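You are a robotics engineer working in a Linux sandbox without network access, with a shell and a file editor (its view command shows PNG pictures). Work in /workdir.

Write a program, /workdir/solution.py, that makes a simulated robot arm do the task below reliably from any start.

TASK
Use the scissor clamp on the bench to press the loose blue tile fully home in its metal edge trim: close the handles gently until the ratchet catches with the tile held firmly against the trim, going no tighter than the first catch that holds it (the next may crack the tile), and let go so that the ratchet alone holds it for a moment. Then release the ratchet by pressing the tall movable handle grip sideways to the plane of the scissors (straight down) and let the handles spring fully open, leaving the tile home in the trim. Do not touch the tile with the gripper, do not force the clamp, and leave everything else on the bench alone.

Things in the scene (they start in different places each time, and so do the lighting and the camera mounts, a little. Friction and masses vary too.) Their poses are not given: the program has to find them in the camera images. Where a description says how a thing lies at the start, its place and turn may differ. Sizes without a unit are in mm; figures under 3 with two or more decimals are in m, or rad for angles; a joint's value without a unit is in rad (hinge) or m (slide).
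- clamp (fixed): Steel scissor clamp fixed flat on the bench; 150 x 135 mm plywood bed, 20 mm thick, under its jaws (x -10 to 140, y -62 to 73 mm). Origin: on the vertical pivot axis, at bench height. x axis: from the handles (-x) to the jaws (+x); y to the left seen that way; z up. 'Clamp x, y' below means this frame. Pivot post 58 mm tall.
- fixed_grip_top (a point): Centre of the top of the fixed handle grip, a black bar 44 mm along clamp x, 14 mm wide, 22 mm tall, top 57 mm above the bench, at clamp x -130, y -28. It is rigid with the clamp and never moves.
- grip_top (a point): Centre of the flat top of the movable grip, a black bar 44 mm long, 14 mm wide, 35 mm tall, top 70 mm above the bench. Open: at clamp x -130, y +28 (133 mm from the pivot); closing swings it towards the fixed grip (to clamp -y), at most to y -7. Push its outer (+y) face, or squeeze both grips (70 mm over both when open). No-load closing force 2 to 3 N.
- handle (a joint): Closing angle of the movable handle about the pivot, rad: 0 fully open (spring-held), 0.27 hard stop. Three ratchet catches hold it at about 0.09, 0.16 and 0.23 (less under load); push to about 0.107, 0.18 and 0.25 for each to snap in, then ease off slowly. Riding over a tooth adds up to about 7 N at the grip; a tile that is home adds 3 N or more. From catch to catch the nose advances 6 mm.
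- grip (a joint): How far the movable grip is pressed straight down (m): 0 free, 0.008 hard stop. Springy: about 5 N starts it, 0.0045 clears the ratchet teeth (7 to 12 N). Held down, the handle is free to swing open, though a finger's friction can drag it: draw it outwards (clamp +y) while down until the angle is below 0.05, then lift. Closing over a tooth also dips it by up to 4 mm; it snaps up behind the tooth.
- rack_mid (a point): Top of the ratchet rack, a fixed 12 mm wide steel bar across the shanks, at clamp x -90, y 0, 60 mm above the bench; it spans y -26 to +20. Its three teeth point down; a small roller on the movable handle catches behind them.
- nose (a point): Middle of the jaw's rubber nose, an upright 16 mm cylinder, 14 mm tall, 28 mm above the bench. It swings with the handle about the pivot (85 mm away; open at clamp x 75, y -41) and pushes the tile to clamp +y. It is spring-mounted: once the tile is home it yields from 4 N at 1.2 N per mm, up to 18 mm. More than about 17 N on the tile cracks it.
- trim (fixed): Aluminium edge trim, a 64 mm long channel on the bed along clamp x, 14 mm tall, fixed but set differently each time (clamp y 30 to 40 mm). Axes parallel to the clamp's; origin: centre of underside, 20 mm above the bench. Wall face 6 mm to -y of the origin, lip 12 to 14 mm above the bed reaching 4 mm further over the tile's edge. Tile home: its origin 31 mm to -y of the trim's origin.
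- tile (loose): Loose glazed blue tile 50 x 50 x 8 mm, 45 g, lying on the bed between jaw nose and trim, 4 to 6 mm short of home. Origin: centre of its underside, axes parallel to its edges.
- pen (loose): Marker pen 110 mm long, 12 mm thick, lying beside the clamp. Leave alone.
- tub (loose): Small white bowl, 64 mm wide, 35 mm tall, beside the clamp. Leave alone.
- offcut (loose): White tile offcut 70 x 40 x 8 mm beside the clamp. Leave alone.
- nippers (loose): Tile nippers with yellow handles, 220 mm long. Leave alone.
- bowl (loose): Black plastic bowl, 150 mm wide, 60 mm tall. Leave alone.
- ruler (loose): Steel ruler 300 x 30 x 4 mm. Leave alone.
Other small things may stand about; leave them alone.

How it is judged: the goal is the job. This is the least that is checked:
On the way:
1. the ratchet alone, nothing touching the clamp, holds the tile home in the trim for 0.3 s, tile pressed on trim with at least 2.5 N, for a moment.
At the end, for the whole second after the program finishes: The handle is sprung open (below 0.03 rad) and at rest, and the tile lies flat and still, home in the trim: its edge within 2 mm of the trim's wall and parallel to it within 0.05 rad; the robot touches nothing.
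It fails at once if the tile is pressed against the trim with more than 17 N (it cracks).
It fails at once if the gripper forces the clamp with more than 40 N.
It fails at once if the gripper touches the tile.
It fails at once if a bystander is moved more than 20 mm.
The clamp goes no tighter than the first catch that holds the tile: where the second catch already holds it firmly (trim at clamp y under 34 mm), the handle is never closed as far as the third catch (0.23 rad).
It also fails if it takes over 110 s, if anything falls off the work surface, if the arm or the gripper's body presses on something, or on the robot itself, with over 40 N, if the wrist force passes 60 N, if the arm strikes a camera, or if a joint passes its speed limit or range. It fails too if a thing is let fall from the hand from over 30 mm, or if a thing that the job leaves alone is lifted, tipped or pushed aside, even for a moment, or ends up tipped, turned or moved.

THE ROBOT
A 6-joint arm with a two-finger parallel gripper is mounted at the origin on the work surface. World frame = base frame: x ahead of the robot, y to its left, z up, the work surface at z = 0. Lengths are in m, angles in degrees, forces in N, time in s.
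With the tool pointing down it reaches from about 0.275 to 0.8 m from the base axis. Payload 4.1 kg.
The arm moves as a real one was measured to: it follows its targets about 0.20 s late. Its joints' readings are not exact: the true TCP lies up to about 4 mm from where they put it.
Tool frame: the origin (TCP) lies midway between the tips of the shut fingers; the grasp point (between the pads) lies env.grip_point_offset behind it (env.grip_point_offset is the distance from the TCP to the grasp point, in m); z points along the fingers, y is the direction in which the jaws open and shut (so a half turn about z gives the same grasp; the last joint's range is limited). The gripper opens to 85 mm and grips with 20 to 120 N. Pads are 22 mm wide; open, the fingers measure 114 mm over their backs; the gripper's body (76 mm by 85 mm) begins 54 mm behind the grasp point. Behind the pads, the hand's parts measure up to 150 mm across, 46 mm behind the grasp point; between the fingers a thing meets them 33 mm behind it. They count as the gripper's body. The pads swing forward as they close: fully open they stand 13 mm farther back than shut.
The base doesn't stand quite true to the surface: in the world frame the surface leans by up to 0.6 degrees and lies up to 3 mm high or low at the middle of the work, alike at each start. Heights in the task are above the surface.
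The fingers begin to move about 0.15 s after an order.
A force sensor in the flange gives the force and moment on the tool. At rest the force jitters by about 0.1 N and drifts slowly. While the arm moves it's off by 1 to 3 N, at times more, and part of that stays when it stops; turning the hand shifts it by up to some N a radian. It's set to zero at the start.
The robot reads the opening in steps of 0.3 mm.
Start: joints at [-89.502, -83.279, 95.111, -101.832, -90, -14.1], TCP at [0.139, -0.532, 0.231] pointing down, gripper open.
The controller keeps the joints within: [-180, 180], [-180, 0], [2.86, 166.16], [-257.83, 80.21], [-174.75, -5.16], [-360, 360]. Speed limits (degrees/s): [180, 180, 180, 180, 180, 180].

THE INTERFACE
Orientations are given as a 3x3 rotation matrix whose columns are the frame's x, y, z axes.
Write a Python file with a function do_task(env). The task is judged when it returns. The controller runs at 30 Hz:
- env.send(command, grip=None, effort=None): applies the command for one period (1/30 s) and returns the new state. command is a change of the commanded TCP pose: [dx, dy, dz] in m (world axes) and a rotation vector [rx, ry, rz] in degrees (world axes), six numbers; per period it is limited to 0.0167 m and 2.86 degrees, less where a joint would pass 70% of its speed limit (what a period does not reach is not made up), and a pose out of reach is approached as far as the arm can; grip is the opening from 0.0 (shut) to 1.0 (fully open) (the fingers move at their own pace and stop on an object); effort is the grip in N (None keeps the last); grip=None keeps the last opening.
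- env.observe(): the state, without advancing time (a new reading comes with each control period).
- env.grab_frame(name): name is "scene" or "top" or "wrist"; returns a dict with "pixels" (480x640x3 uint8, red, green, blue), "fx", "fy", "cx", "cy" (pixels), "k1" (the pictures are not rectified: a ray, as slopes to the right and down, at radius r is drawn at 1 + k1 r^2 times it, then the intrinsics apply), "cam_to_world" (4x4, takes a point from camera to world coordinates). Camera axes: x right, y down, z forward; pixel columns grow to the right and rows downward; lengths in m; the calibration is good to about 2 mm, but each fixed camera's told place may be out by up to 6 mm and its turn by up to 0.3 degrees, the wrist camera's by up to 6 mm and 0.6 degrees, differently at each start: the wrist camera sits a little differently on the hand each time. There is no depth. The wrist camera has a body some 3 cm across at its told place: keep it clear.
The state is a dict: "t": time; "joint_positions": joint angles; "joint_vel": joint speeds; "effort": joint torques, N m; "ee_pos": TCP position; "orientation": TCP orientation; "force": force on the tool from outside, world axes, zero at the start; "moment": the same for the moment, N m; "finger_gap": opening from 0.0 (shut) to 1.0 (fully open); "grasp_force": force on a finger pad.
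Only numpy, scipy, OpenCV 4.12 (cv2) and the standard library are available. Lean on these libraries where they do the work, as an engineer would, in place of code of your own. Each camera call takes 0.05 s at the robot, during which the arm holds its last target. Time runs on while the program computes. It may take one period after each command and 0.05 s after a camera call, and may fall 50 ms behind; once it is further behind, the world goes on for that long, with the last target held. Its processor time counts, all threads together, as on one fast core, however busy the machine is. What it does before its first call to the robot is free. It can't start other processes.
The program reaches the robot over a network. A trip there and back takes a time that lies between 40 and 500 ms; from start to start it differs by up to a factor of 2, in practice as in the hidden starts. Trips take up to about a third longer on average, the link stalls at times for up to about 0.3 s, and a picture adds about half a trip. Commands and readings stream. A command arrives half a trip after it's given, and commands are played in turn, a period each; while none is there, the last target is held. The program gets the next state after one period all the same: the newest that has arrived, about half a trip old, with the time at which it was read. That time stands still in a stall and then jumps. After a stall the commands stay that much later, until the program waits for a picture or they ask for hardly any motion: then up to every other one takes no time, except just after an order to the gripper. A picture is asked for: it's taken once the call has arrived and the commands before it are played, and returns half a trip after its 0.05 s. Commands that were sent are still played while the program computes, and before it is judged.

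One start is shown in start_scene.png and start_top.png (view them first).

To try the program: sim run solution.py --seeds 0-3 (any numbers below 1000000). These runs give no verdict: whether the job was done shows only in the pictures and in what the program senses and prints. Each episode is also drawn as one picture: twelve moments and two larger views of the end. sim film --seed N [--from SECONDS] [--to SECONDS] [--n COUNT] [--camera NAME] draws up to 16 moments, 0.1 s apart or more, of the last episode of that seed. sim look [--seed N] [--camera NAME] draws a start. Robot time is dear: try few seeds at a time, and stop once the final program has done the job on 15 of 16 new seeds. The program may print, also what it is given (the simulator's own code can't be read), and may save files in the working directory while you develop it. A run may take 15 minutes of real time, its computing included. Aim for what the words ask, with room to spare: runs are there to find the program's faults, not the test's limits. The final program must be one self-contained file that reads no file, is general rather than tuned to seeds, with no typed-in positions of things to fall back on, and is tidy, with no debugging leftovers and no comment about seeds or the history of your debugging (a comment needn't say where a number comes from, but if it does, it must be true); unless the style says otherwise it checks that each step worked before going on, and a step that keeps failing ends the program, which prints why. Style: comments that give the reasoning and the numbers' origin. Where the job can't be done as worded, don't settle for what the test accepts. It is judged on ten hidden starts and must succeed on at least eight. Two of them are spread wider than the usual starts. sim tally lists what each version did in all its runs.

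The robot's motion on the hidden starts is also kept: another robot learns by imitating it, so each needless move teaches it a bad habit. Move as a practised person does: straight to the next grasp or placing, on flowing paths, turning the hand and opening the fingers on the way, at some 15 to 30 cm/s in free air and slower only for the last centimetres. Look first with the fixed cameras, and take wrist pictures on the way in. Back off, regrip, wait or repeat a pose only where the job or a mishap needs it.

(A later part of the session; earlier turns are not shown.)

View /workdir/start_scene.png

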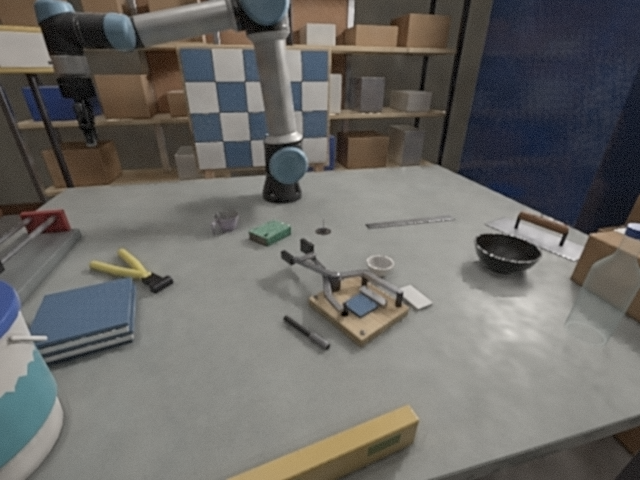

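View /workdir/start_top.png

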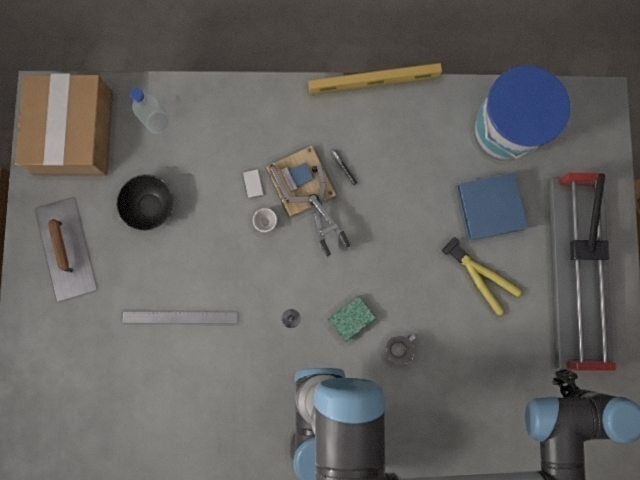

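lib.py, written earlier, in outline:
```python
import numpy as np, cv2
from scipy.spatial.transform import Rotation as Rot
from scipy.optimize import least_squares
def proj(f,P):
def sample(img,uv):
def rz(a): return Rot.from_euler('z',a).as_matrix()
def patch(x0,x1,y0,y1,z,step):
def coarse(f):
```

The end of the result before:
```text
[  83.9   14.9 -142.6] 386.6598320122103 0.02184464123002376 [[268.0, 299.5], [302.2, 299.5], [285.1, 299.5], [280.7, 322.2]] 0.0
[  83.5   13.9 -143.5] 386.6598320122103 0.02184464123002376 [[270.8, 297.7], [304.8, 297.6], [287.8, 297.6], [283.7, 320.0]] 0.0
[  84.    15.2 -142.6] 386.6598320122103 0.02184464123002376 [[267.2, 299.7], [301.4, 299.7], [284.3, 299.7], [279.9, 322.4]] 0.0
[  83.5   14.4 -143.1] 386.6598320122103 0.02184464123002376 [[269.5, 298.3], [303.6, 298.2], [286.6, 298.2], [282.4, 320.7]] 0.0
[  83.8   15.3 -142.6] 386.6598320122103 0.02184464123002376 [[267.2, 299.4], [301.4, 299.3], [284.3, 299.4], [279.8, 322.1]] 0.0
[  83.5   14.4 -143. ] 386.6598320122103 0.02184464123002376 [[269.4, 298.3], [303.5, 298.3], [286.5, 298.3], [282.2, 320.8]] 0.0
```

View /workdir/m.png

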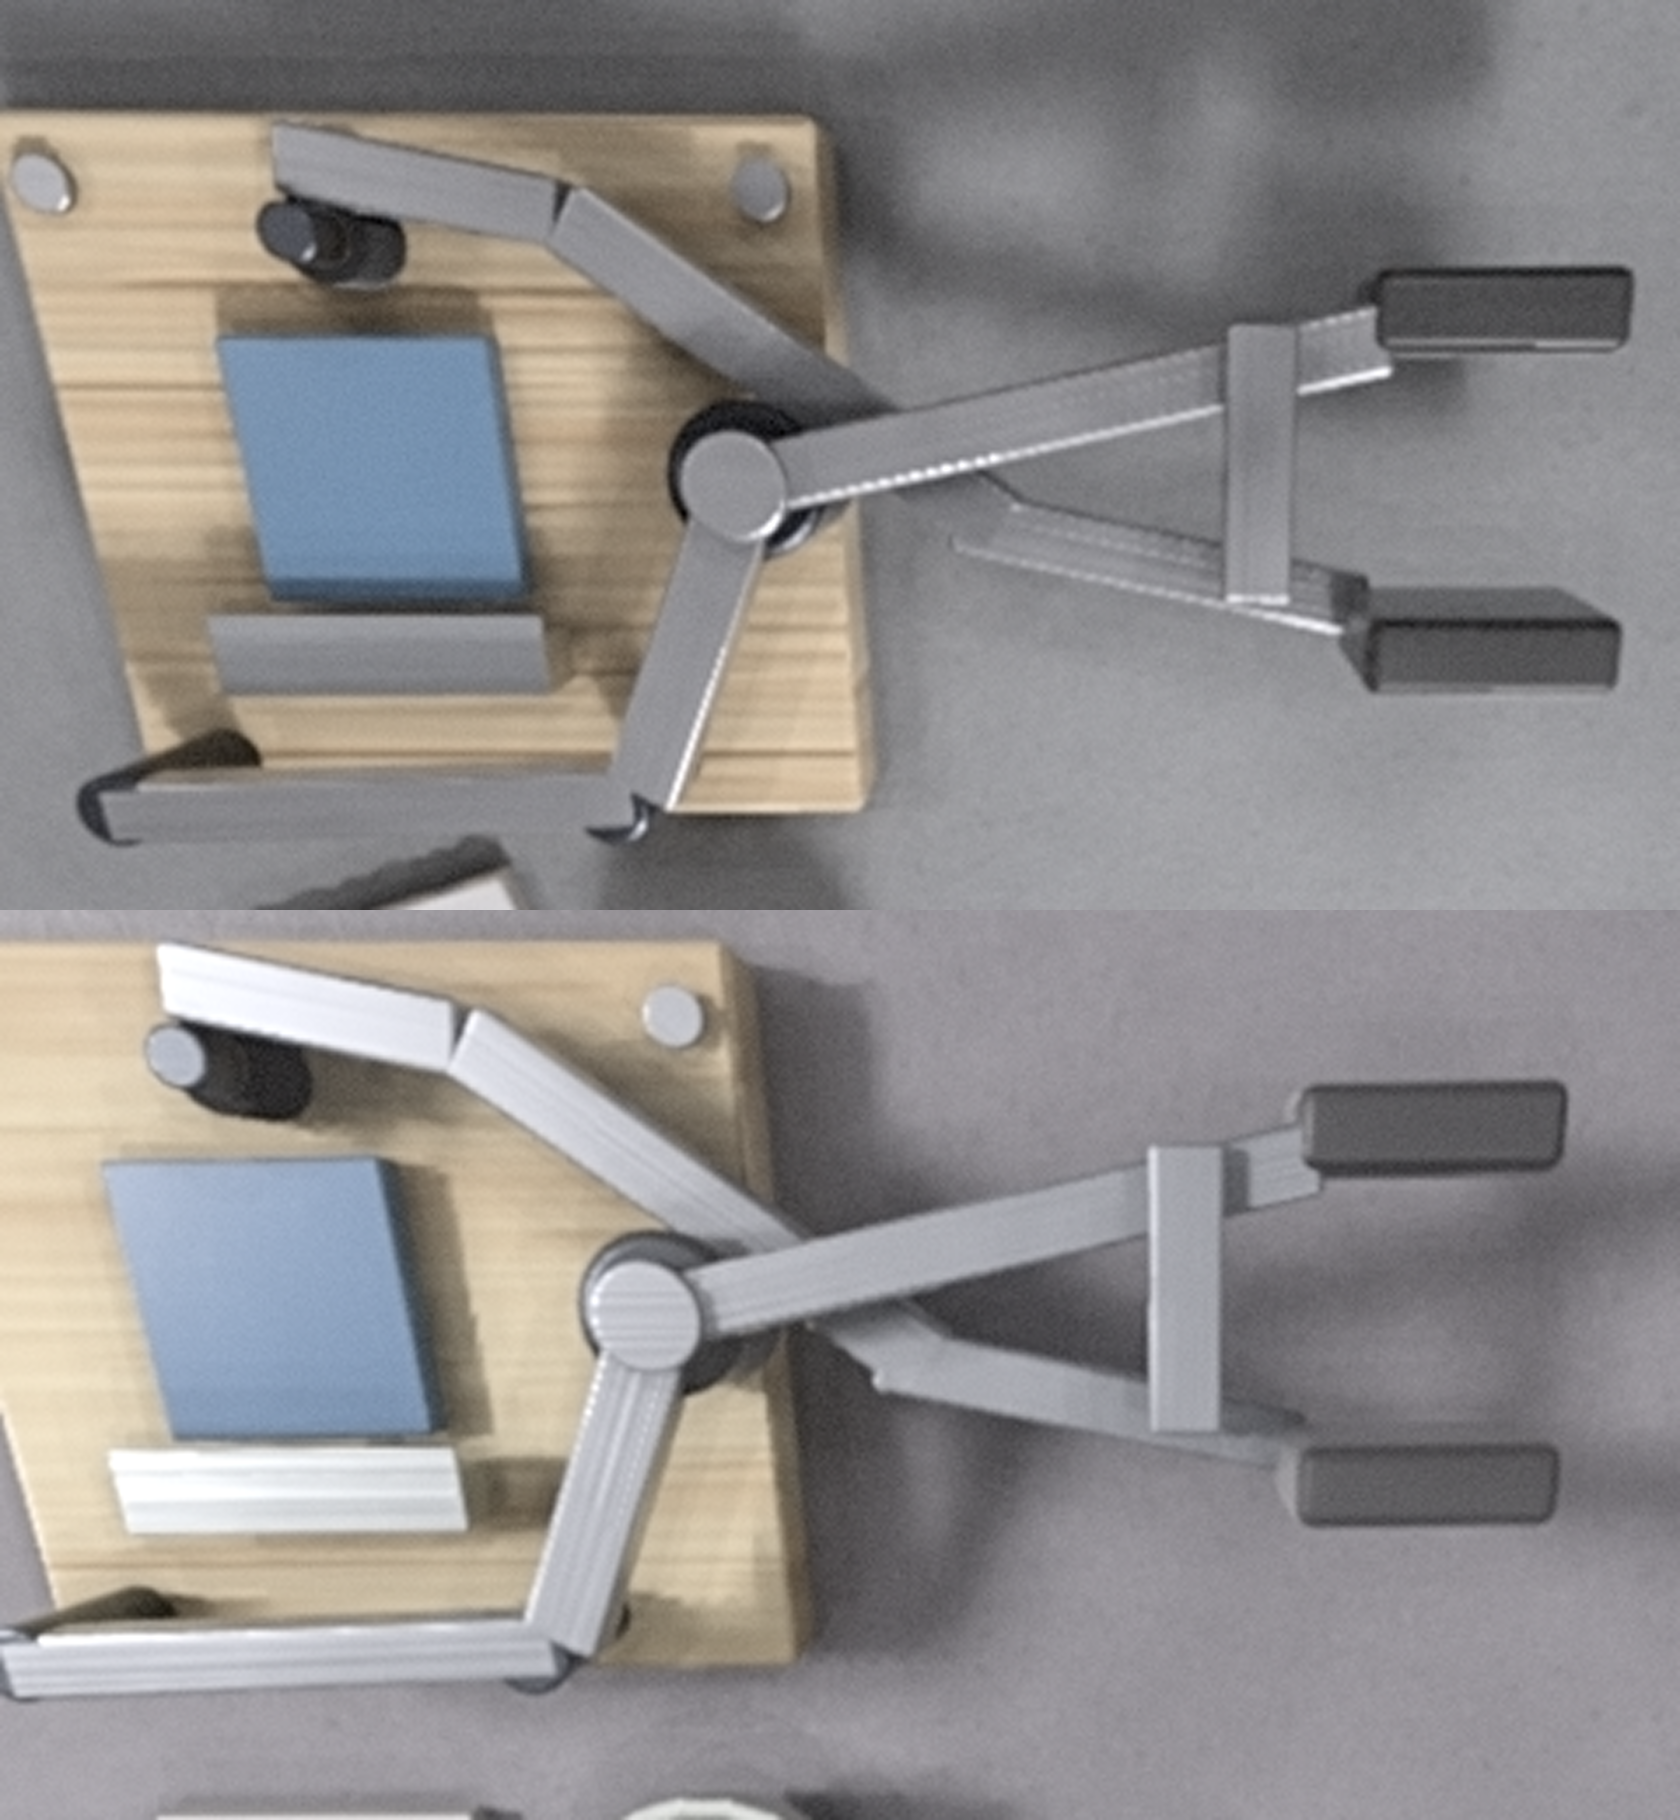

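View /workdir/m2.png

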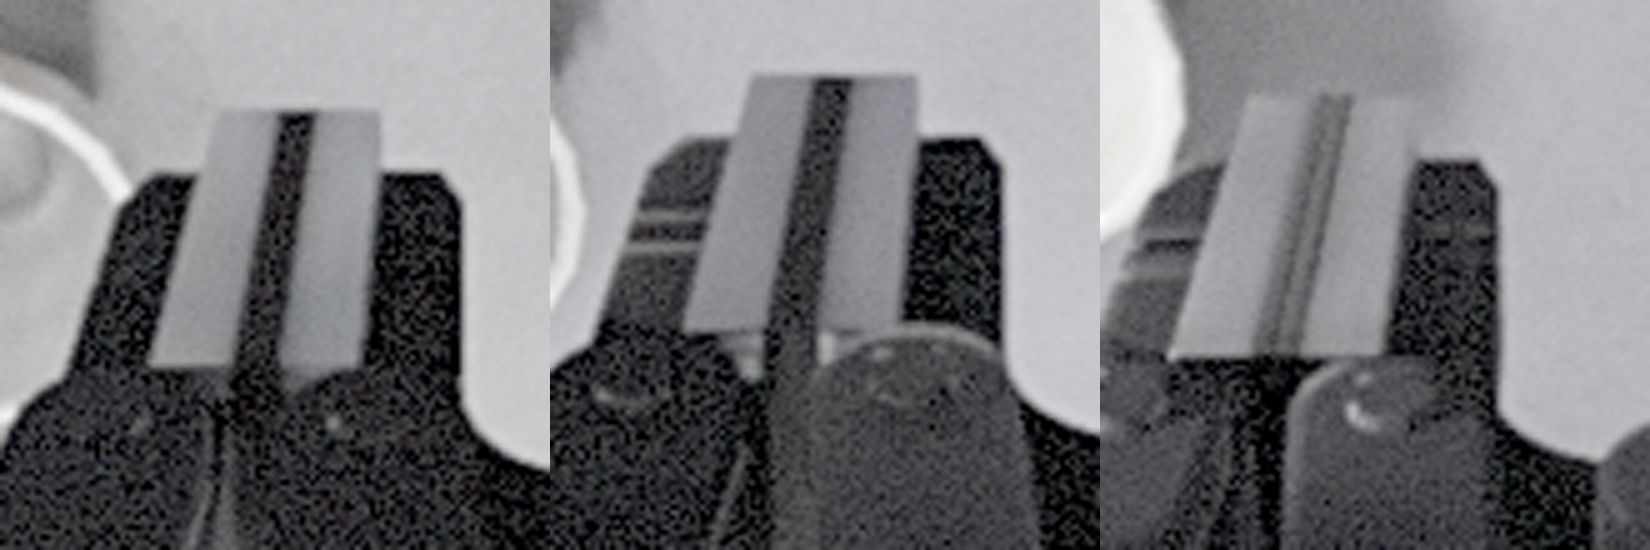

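```bash
cd /workdir; cat > t2.py <<'E'
from lib import *
import pickle,glob
# rectified zoom on the pad plane (tool x=11), and nominal overlay
o=[]
for p in sorted(glob.glob('d/p1*')):
    f,s=pickle.load(open(p,'rb'))[3][0]
    Y,Z=np.meshgrid(np.arange(-25,25,.1),np.arange(5,-65,-.1))
    P=s['ee_pos']+np.dstack([Y*0+11,Y,Z])*MM@s['orientation'].T
    im=sample(f['pixels'],proj(f,P))[...,::-1]; im=((im/255.)**.6*255).astype(np.uint8)
    o.append(im)
cv2.imwrite('m.png',np.hstack(o))
E
python3 t2.py
```

View /workdir/m.png

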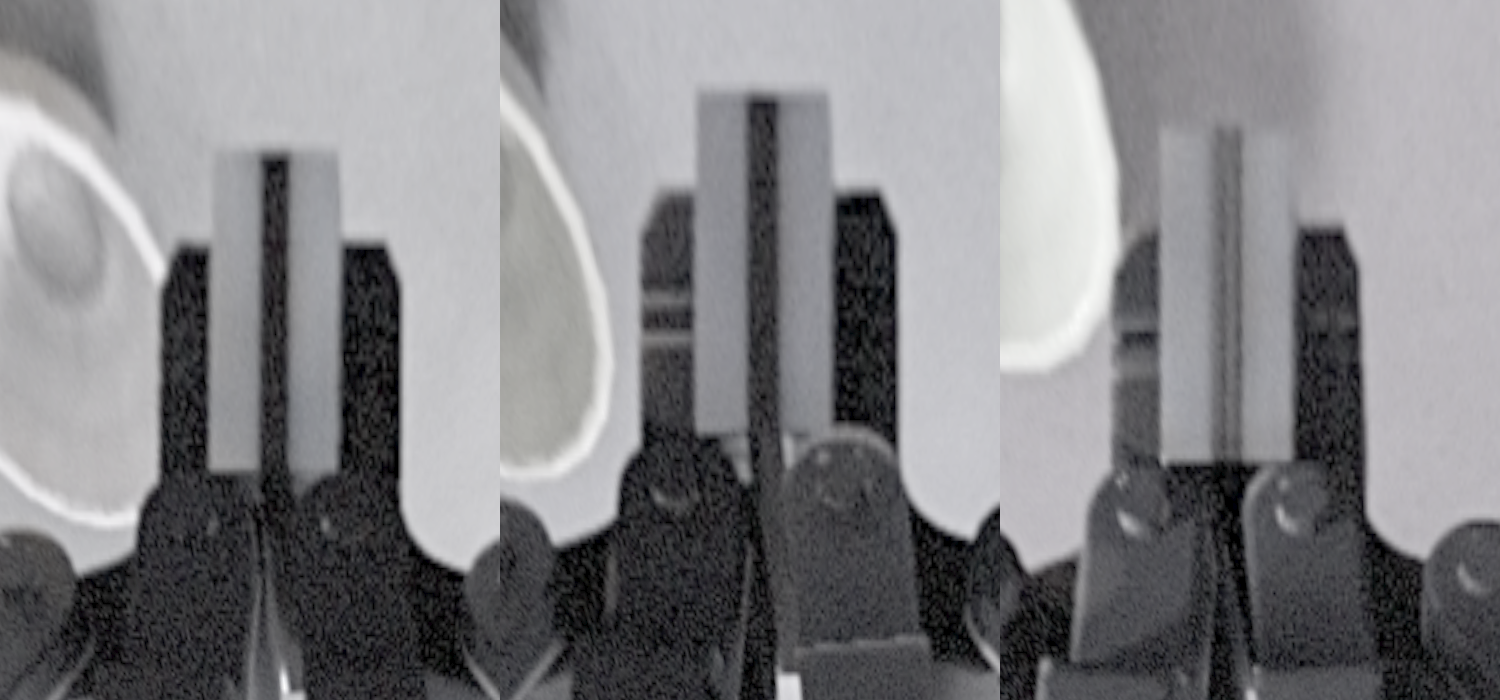

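```bash
cd /workdir; cat > fit.py <<'E'
from lib import *
def channels(f):
    rgb=f['pixels'].astype(np.float32)
    return {'warm':cv2.GaussianBlur(rgb[...,0]-rgb[...,2],(0,0),.8),'light':cv2.GaussianBlur(rgb.mean(2),(0,0),.8)}
def edge(ch,a,b,rise,part='fixed'):
    a,b=np.array(a,float),np.array(b,float); n=max(2,round(np.linalg.norm(b-a)/5))
    return [(ch,part,(a+(b-a)*(i+.5)/n)*MM,(b-a)/n*MM,np.r_[rise,0.]) for i in range(n)]
BED=(edge('warm',(-6,-62,20),(68,-62,20),(0,1))+edge('warm',(105,-62,20),(136,-62,20),(0,1))
    +edge('warm',(-7,73,20),(14,73,20),(0,-1))+edge('warm',(140,-58,20),(140,50,20),(-1,0))
    +edge('warm',(-10,-58,0),(-10,-25,0),(1,0))+edge('warm',(-10,25,0),(-10,68,0),(1,0)))
FIX=(edge('light',(-149,-35,56.5),(-112,-35,56.5),(0,-1))+edge('light',(-149,-21,56.5),(-116,-21,56.5),(0,1))+edge('light',(-152,-33,56.5),(-152,-23,56.5),(-1,0)))
MOV=(edge('light',(-149,35,69.5),(-111,35,69.5),(0,1),'handle')+edge('light',(-152,23,69.5),(-152,33,69.5),(-1,0),'handle'))
TRIM=edge('warm',(47,6,34),(103,6,34),(0,1),'trim')
TILE=edge('warm',(55,-25,28),(95,-25,28),(0,-1),'tile')
def place(q,E,P):
    P=P.copy(); part=np.array([e[1] for e in E])
    P[part=='handle']=P[part=='handle']@rz(q[6]).T
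    P[part=='trim',1]+=q[7]; P[part=='tile',1]+=q[8]
    return q[:3]+P@Rot.from_euler('xyz',q[3:6]).as_matrix().T
def geom(f,q,E):
    P,A,N=(np.array([e[k] for e in E]) for k in(2,3,4))
    u=proj(f,place(q,E,P)); t=proj(f,place(q,E,P+A))-u; n=t[:,::-1]*[1,-1]; n/=np.linalg.norm(n,axis=1)[:,None]
    n*=np.sign(((proj(f,place(q,E,P+N*MM))-u)*n).sum(1))[:,None]
    return P,u,t,n
def slopes(C,E,u,t,n,reach):
    s=np.arange(-reach-.5,reach+.6,.5); chn=np.array([e[0] for e in E]); prof=np.zeros((len(E),len(s)))
    for k in np.linspace(-.4,.4,5):
        uv=(u+k*t)[:,None]+s[None,:,None]*n[:,None]
        for c in C: 
            if (chn==c).any(): prof[chn==c]+=sample(C[c],uv[chn==c])/5
    return s[1:-1],prof[:,2:]-prof[:,:-2]
def find(C,E,u,t,n,reach):
    s,g=slopes(C,E,u,t,n,reach); i=g[:,1:-1].argmax(1)+1; r=np.arange(len(E))
    a,b,c=g[r,i-1],g[r,i],g[r,i+1]
    ok=(b>2)&(b>=a)&(b>=c)&(u>4).all(1)&(u<[635,475]).all(1)
    return s[i]+.25*(a-c)/np.minimum(a-2*b+c,-1e-6),ok
def refine(f,C,q0,E,sig,reaches):
    q=q0.copy(); sig=np.array(sig)
    for reach in reaches:
        P,u,t,n=geom(f,q,E); d,ok=find(C,E,u,t,n,reach); hit=u+d[:,None]*n
        res=lambda z:np.r_[(((proj(f,place(q0+z*sig,E,P))-hit)*n).sum(1))[ok],.3*z]
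        r=least_squares(res,(q-q0)/sig,loss='soft_l1' if reach>3 else 'cauchy',f_scale=.5,max_nfev=15)
        q=q0+r.x*sig
    e=((proj(f,place(q,E,P))-hit)*n).sum(1)
    return q,e,ok,hit
def slide(f,C,q,E,k,vals):
    sc=[]
    for v in vals:
        z=q.copy(); z[k]=v; P,u,t,n=geom(f,z,E); s,g=slopes(C,E,u,t,n,0); sc.append(np.clip(g,-15,15).mean())
    z[k]=vals[np.argmax(sc)]; return z
def survey(f,O,a):
    C=channels(f); q=np.r_[O,0,0,a,0,.035,0]
    sig=[.01,.01,.005,.01,.01,.03,1e-9,.01,.01]
    q,*_=refine(f,C,q,BED,[.02,.02,.002,.002,.002,.02,1e-9,.01,.01],(28,10))
    q,*_=refine(f,C,q,BED+FIX+MOV,sig,(8,4))
    q=slide(f,C,q,TRIM,7,np.arange(.026,.044,.0005)); q=slide(f,C,q,TILE,8,q[7]+np.arange(-.042,-.027,.0005))
    E=BED+FIX+MOV+TRIM+TILE
    return (*refine(f,C,q,E,sig,(3,2)),E)
def draw(f,q,E,hit,ok,k=3):
    im=cv2.resize(f['pixels'][...,::-1],None,fx=k,fy=k,interpolation=cv2.INTER_CUBIC)
    P,u,t,n=geom(f,q,E)
    for a,b,h,o in zip(u,t,hit,ok):
        g=lambda p:tuple(np.round((p+.5)*k-.5).astype(int).tolist())
        cv2.line(im,g(a-b/2),g(a+b/2),(0,255,0)); cv2.circle(im,g(h),2,(0,0,255) if o else (255,0,0),-1)
    return im
E
cat > t3.py <<'E'
from fit import *
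import pickle,glob,time
np.set_printoptions(precision=2,suppress=True,linewidth=200)
o=[]
for p in sorted(glob.glob('d/p1*')):
    top,O,a,D=pickle.load(open(p,'rb')); f=D[0][0]; t=time.time()
    q,e,ok,hit,E=survey(f,O,a); print((q-np.r_[O,0,0,a,0,0,0])*1e3,time.time()-t); print(e[ok])
    o.append(draw(f,q,E,hit,ok)[:800,:1500])
cv2.imwrite('m.png',np.vstack(o))
E
python3 t3.py
```

View /workdir/m.png

```text
[-5.88  2.07 -6.66 -4.71  0.63  1.25 -0.   38.34  1.34] 0.159928560256958
[ 0.25  0.26  0.16  0.24  0.3   0.34  0.39  0.25  0.22  0.21  0.12  0.16  0.05  0.14  0.15 -0.24 -0.27 -0.29 -0.36 -0.44 -0.54  1.42  1.47  1.48  1.47 -0.26 -0.26 -0.13 -0.06 -0.08 -0.1  -0.06  0.
  0.12  0.17  0.04 -0.09 -0.09 -0.02 -0.01  0.07  0.41  0.36 -0.25 -0.14 -0.32 -0.33 -0.03  0.2   0.36  0.04  0.12 -0.08 -0.19 -0.04 -0.1   0.18  0.06  0.29  0.58  0.53  0.52  0.47  0.5   0.51  0.69
 -0.08 -0.07  0.04  0.09  0.12  0.32  0.5   0.43  0.23  0.13  0.05 -0.23  0.12 -0.06  0.09  0.09  0.12  0.06 -0.04  0.02 -0.03 -0.08 -0.13 -0.04 -0.04 -0.03 -0.07 -0.02 -0.04  0.02  0.06  0.12]
[  1.89   2.15  -1.95  15.74   3.98 -10.64   0.    35.52  -0.34] 0.15581154823303223
[ 0.35  0.39 -0.03 -0.12 -0.14 -0.09 -0.07 -0.34 -0.04 -0.02  0.04  0.    0.02  0.11  0.2   0.26  0.15  0.05  0.07  0.23  0.43  0.32  0.35  0.26  0.17  0.34  0.1  -0.09 -0.17 -0.26 -0.25 -0.31 -0.38
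 -0.79 -0.1  -0.35  0.2   0.17  0.02  0.33 -1.02 -0.48  1.91 -0.08  0.02  0.14  0.05  0.07 -0.2  -0.45  0.31  0.19  0.13  0.07  0.04  0.02 -0.16 -0.02  0.36  0.34  0.28 -0.04 -0.06  0.06  0.03 -0.1
 -0.14 -0.29 -0.31  0.14  0.03  0.03  0.07  0.06  0.08 -0.32 -0.18]
[ 11.69  -9.43  -3.94 -10.65 -11.67   9.32   0.    35.44  -1.2 ] 0.1444263458251953
[ 0.15  0.17  0.31  0.3   0.22  0.25  0.09  0.14  0.12  0.07 -0.02 -0.03 -0.01 -0.02  0.02 -0.46 -0.49  0.82  0.75  0.8   0.83 -0.32 -0.1   0.06 -0.03  0.22  0.01 -0.12 -0.02  0.38 -0.14  0.14  0.02
 -0.28 -0.21 -0.04 -0.19  0.09 -0.19 -0.03  0.04 -0.03 -0.06 -0.04 -0.01  0.2   0.26  0.28  0.59  0.53 -0.14 -0.42 -0.31 -0.46 -0.48  0.01  0.02 -0.    0.08  0.19  0.26  0.26  0.26 -0.01  0.04  0.01
  0.01  0.09 -0.13 -0.18 -0.22  0.03  0.21  0.13 -0.79 -0.22 -0.1  -0.05  0.06  0.14  0.19  0.25]
```

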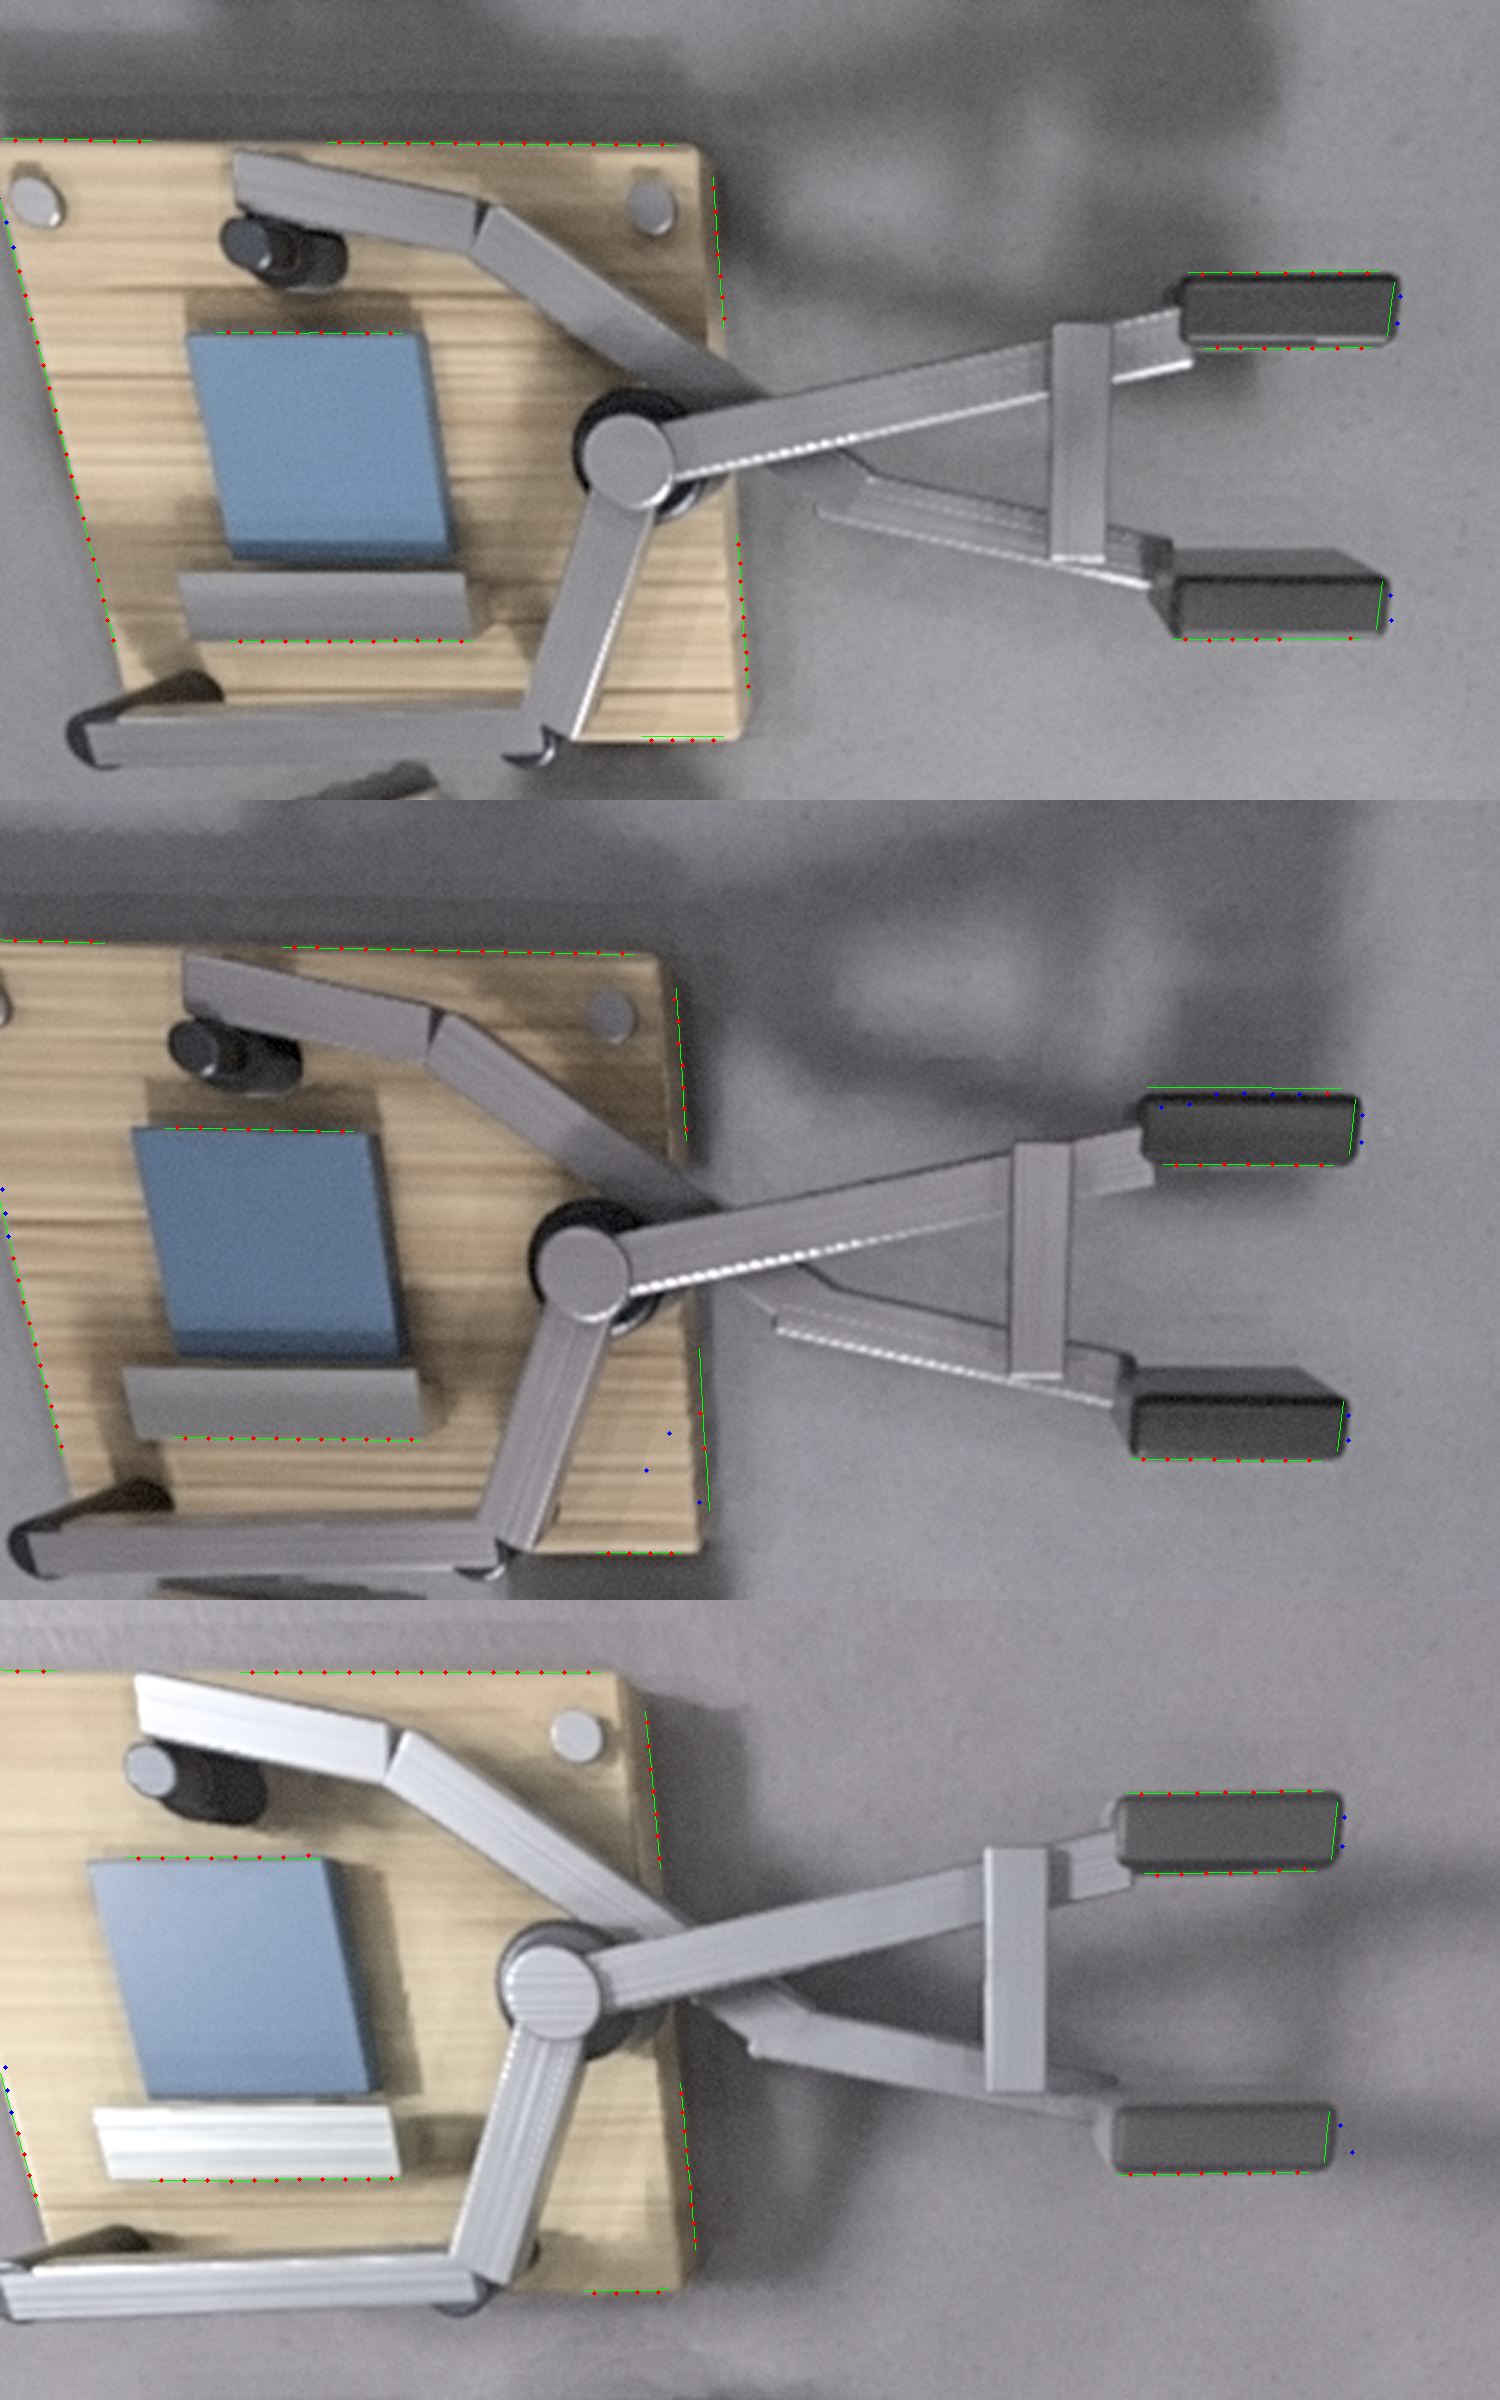

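```bash
cd /workdir; sed -i "s/edge('warm',(-10,-58,0),(-10,-25,0),(1,0))+edge('warm',(-10,25,0),(-10,68,0),(1,0))/edge('warm',(-10,-58,20),(-10,-32,20),(1,0))+edge('warm',(-10,25,20),(-10,68,20),(1,0))/; s/sig,(8,4))/sig,(8,6,4))/" fit.py
(cat lib.py; tail -n +2 fit.py) > p2.py; cat >> p2.py <<'E'
import pickle,time
def do_task(env):
    np.set_printoptions(precision=2,suppress=True,linewidth=200)
    s=env.observe(); top=env.grab_frame('top'); O,a,sc,_=coarse(top)
    cur=[s['ee_pos'].copy(),Rot.from_matrix(s['orientation'])]
    L=[];D=[];tag=['']
    H=np.array([[0,-1,0],[-1,0,0],[0,0,-1.]]).T
    def pose(p,th=0): C=rz(a+th); return O+C@np.array(p)*MM,Rot.from_matrix(C@H)
    def to(p,R):
        s=env.send(np.r_[p-cur[0],(R*cur[1].inv()).as_rotvec(degrees=True)],grip=0.,effort=60); cur[:]=p,R
        L.append((tag[0],p,s)); return s
    def hold(n):
        for i in range(n): s=to(*cur)
        return s
    def go(p,R,T):
        p0,R0=cur; rv=(R*R0.inv()).as_rotvec(); u=np.linspace(0,1,int(T*30)+1)[1:]; u=10*u**3-15*u**4+6*u**5
        for d in u: to(p0+(p-p0)*d,Rot.from_rotvec(rv*d)*R0)
    def pic(): hold(8); f=env.grab_frame('wrist'); D.append((f,env.observe())); return f
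    go(*pose((15,60,150)),3.2); f=pic(); O0,a0=O,a
    q,e,ok,hit,E=survey(f,O,a); print((q-np.r_[O,0,0,a,0,0,0])*1e3); O=q[:3];a=q[5]
    go(*pose((-130,58,90)),1.2); go(*pose((-130,58,56)),.8); hold(10)
    tag[0]='push'
    for y in np.arange(58,46,-.5): to(*pose((-130,y,56)))
    for th in np.arange(0,.19,.5/130): to(*pose((-130,46,56),th))
    pic(); tag[0]='ease'
    for y in np.arange(46,58,.4): to(*pose((-130,y,56),th))
    tag[0]='up'; th=.16
    go(*pose((-130,56,82),th),.7); pic(); go(*pose((-130,28,82),th),.7); s=hold(15); F0=s['force']
    tag[0]='press'
    for z in np.arange(82,56,-.2):
        s=to(*pose((-130,28,z),th))
        if s['force'][2]-F0[2]>3: break
    z0=((s['ee_pos']-O)[2])*1e3; print('touch',z0,z)
    for z in np.arange(z,z0-5.5,-.2): s=to(*pose((-130,28,z),th))
    hold(15); tag[0]='draw'
    for th in np.arange(th,0.02,-.7/130): to(*pose((-130,28,z),th))
    hold(10); tag[0]='lift'
    go(*pose((-130,28,90),th),1.); go(*pose((15,60,150)),1.2); pic()
    pickle.dump((top,O0,a0,D,q,L),open('d/p2_%d.pkl'%int(time.time()*1000),'wb'))
E
sim run p2.py --seeds 1-2
cat > pl.py <<'E'
from fit import *
import pickle,glob,sys
def plot(xs,ys,xr,yr,title,W=900,H=400):
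    im=np.full((H,W,3),255,np.uint8); g=lambda x,y:np.c_[(np.array(x)-xr[0])/(xr[1]-xr[0])*W,H-(np.array(y)-yr[0])/(yr[1]-yr[0])*H].astype(np.int32)
    for x in np.arange(np.ceil(xr[0]/5)*5,xr[1],5): p=g([x,x],yr); cv2.polylines(im,[p],0,(220,)*3); cv2.putText(im,'%g'%x,(int(p[0,0]),H-4),0,.4,0)
    for y in np.arange(np.ceil(yr[0]/5)*5,yr[1],5): p=g(xr,[y,y]); cv2.polylines(im,[p],0,(220,)*3); cv2.putText(im,'%g'%y,(2,int(p[0,1])),0,.4,0)
    for y,c in zip(ys,[(255,0,0),(0,150,0),(0,0,255),(0,0,0)]): cv2.polylines(im,[g(xs,y)],0,c,1,cv2.LINE_AA)
    cv2.putText(im,title,(40,15),0,.5,0); return im
if __name__=='__main__':
  o=[];pp=[]
  for p in sorted(glob.glob('d/p2*')):
    top,O0,a0,D,q,L=pickle.load(open(p,'rb')); C=rz(q[5])
    P=np.array([(s['ee_pos']-q[:3])@C for t,_,s in L])*1e3; F=np.array([s['force']@C for t,_,s in L]); T=np.array([t for t,_,_ in L])
    arc=(np.arctan2(46,130)-np.arctan2(P[:,1],-P[:,0]))*130
    m=(T=='push')|(T=='ease'); m2=(T=='press')|(T=='draw'); m3=(T=='draw')|(T=='lift')&(P[:,2]<75)
    o.append(np.hstack([plot(arc[m],(F[m]-F[m][0]).T,(-13,32),(-10,20),'push',700),plot(P[m2,2],(F[m2]-F[m2][0]).T,(55,85),(-10,25),'press',500),plot(P[m3,1],(F[m3]-F[m2][0]).T,(-5,35),(-10,25),'draw',500)]))
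    pp.append(np.hstack([f['pixels'][...,::-1] for f,s in D]))
  cv2.imwrite('m.png',np.vstack(o)); cv2.imwrite('m2.png',np.vstack(pp))
E
python3 pl.py
```

View /workdir/m.png

View /workdir/m2.png

```text
seed 1: ran (22.82 s, 0.15 s of it while the program computed)
  peaks (forces smoothed over 0.04 s; joint_speed as a share of its limit): {'wrist_N': 16.59, 'joint_speed': 0.38}
  printed:
    [ 10.22  -9.79  -2.72  -4.02 -12.48  10.25   0.    34.94  -1.24]
    touch 69.98192237052248 66.59999999999978
seed 2: ran (22.54 s, 0.16 s of it while the program computed)
  peaks (forces smoothed over 0.04 s; joint_speed as a share of its limit): {'wrist_N': 17.34, 'joint_speed': 0.45}
  printed:
    [-7.15  3.22 -4.92  0.19 -2.    2.7   0.   37.68  1.23]
    touch 72.31787285962427 69.19999999999982
seed 1 drawn, picture: /workdir/pics/film_6_1.png
seed 2 drawn, picture: /workdir/pics/film_6_2.png
2 run
```

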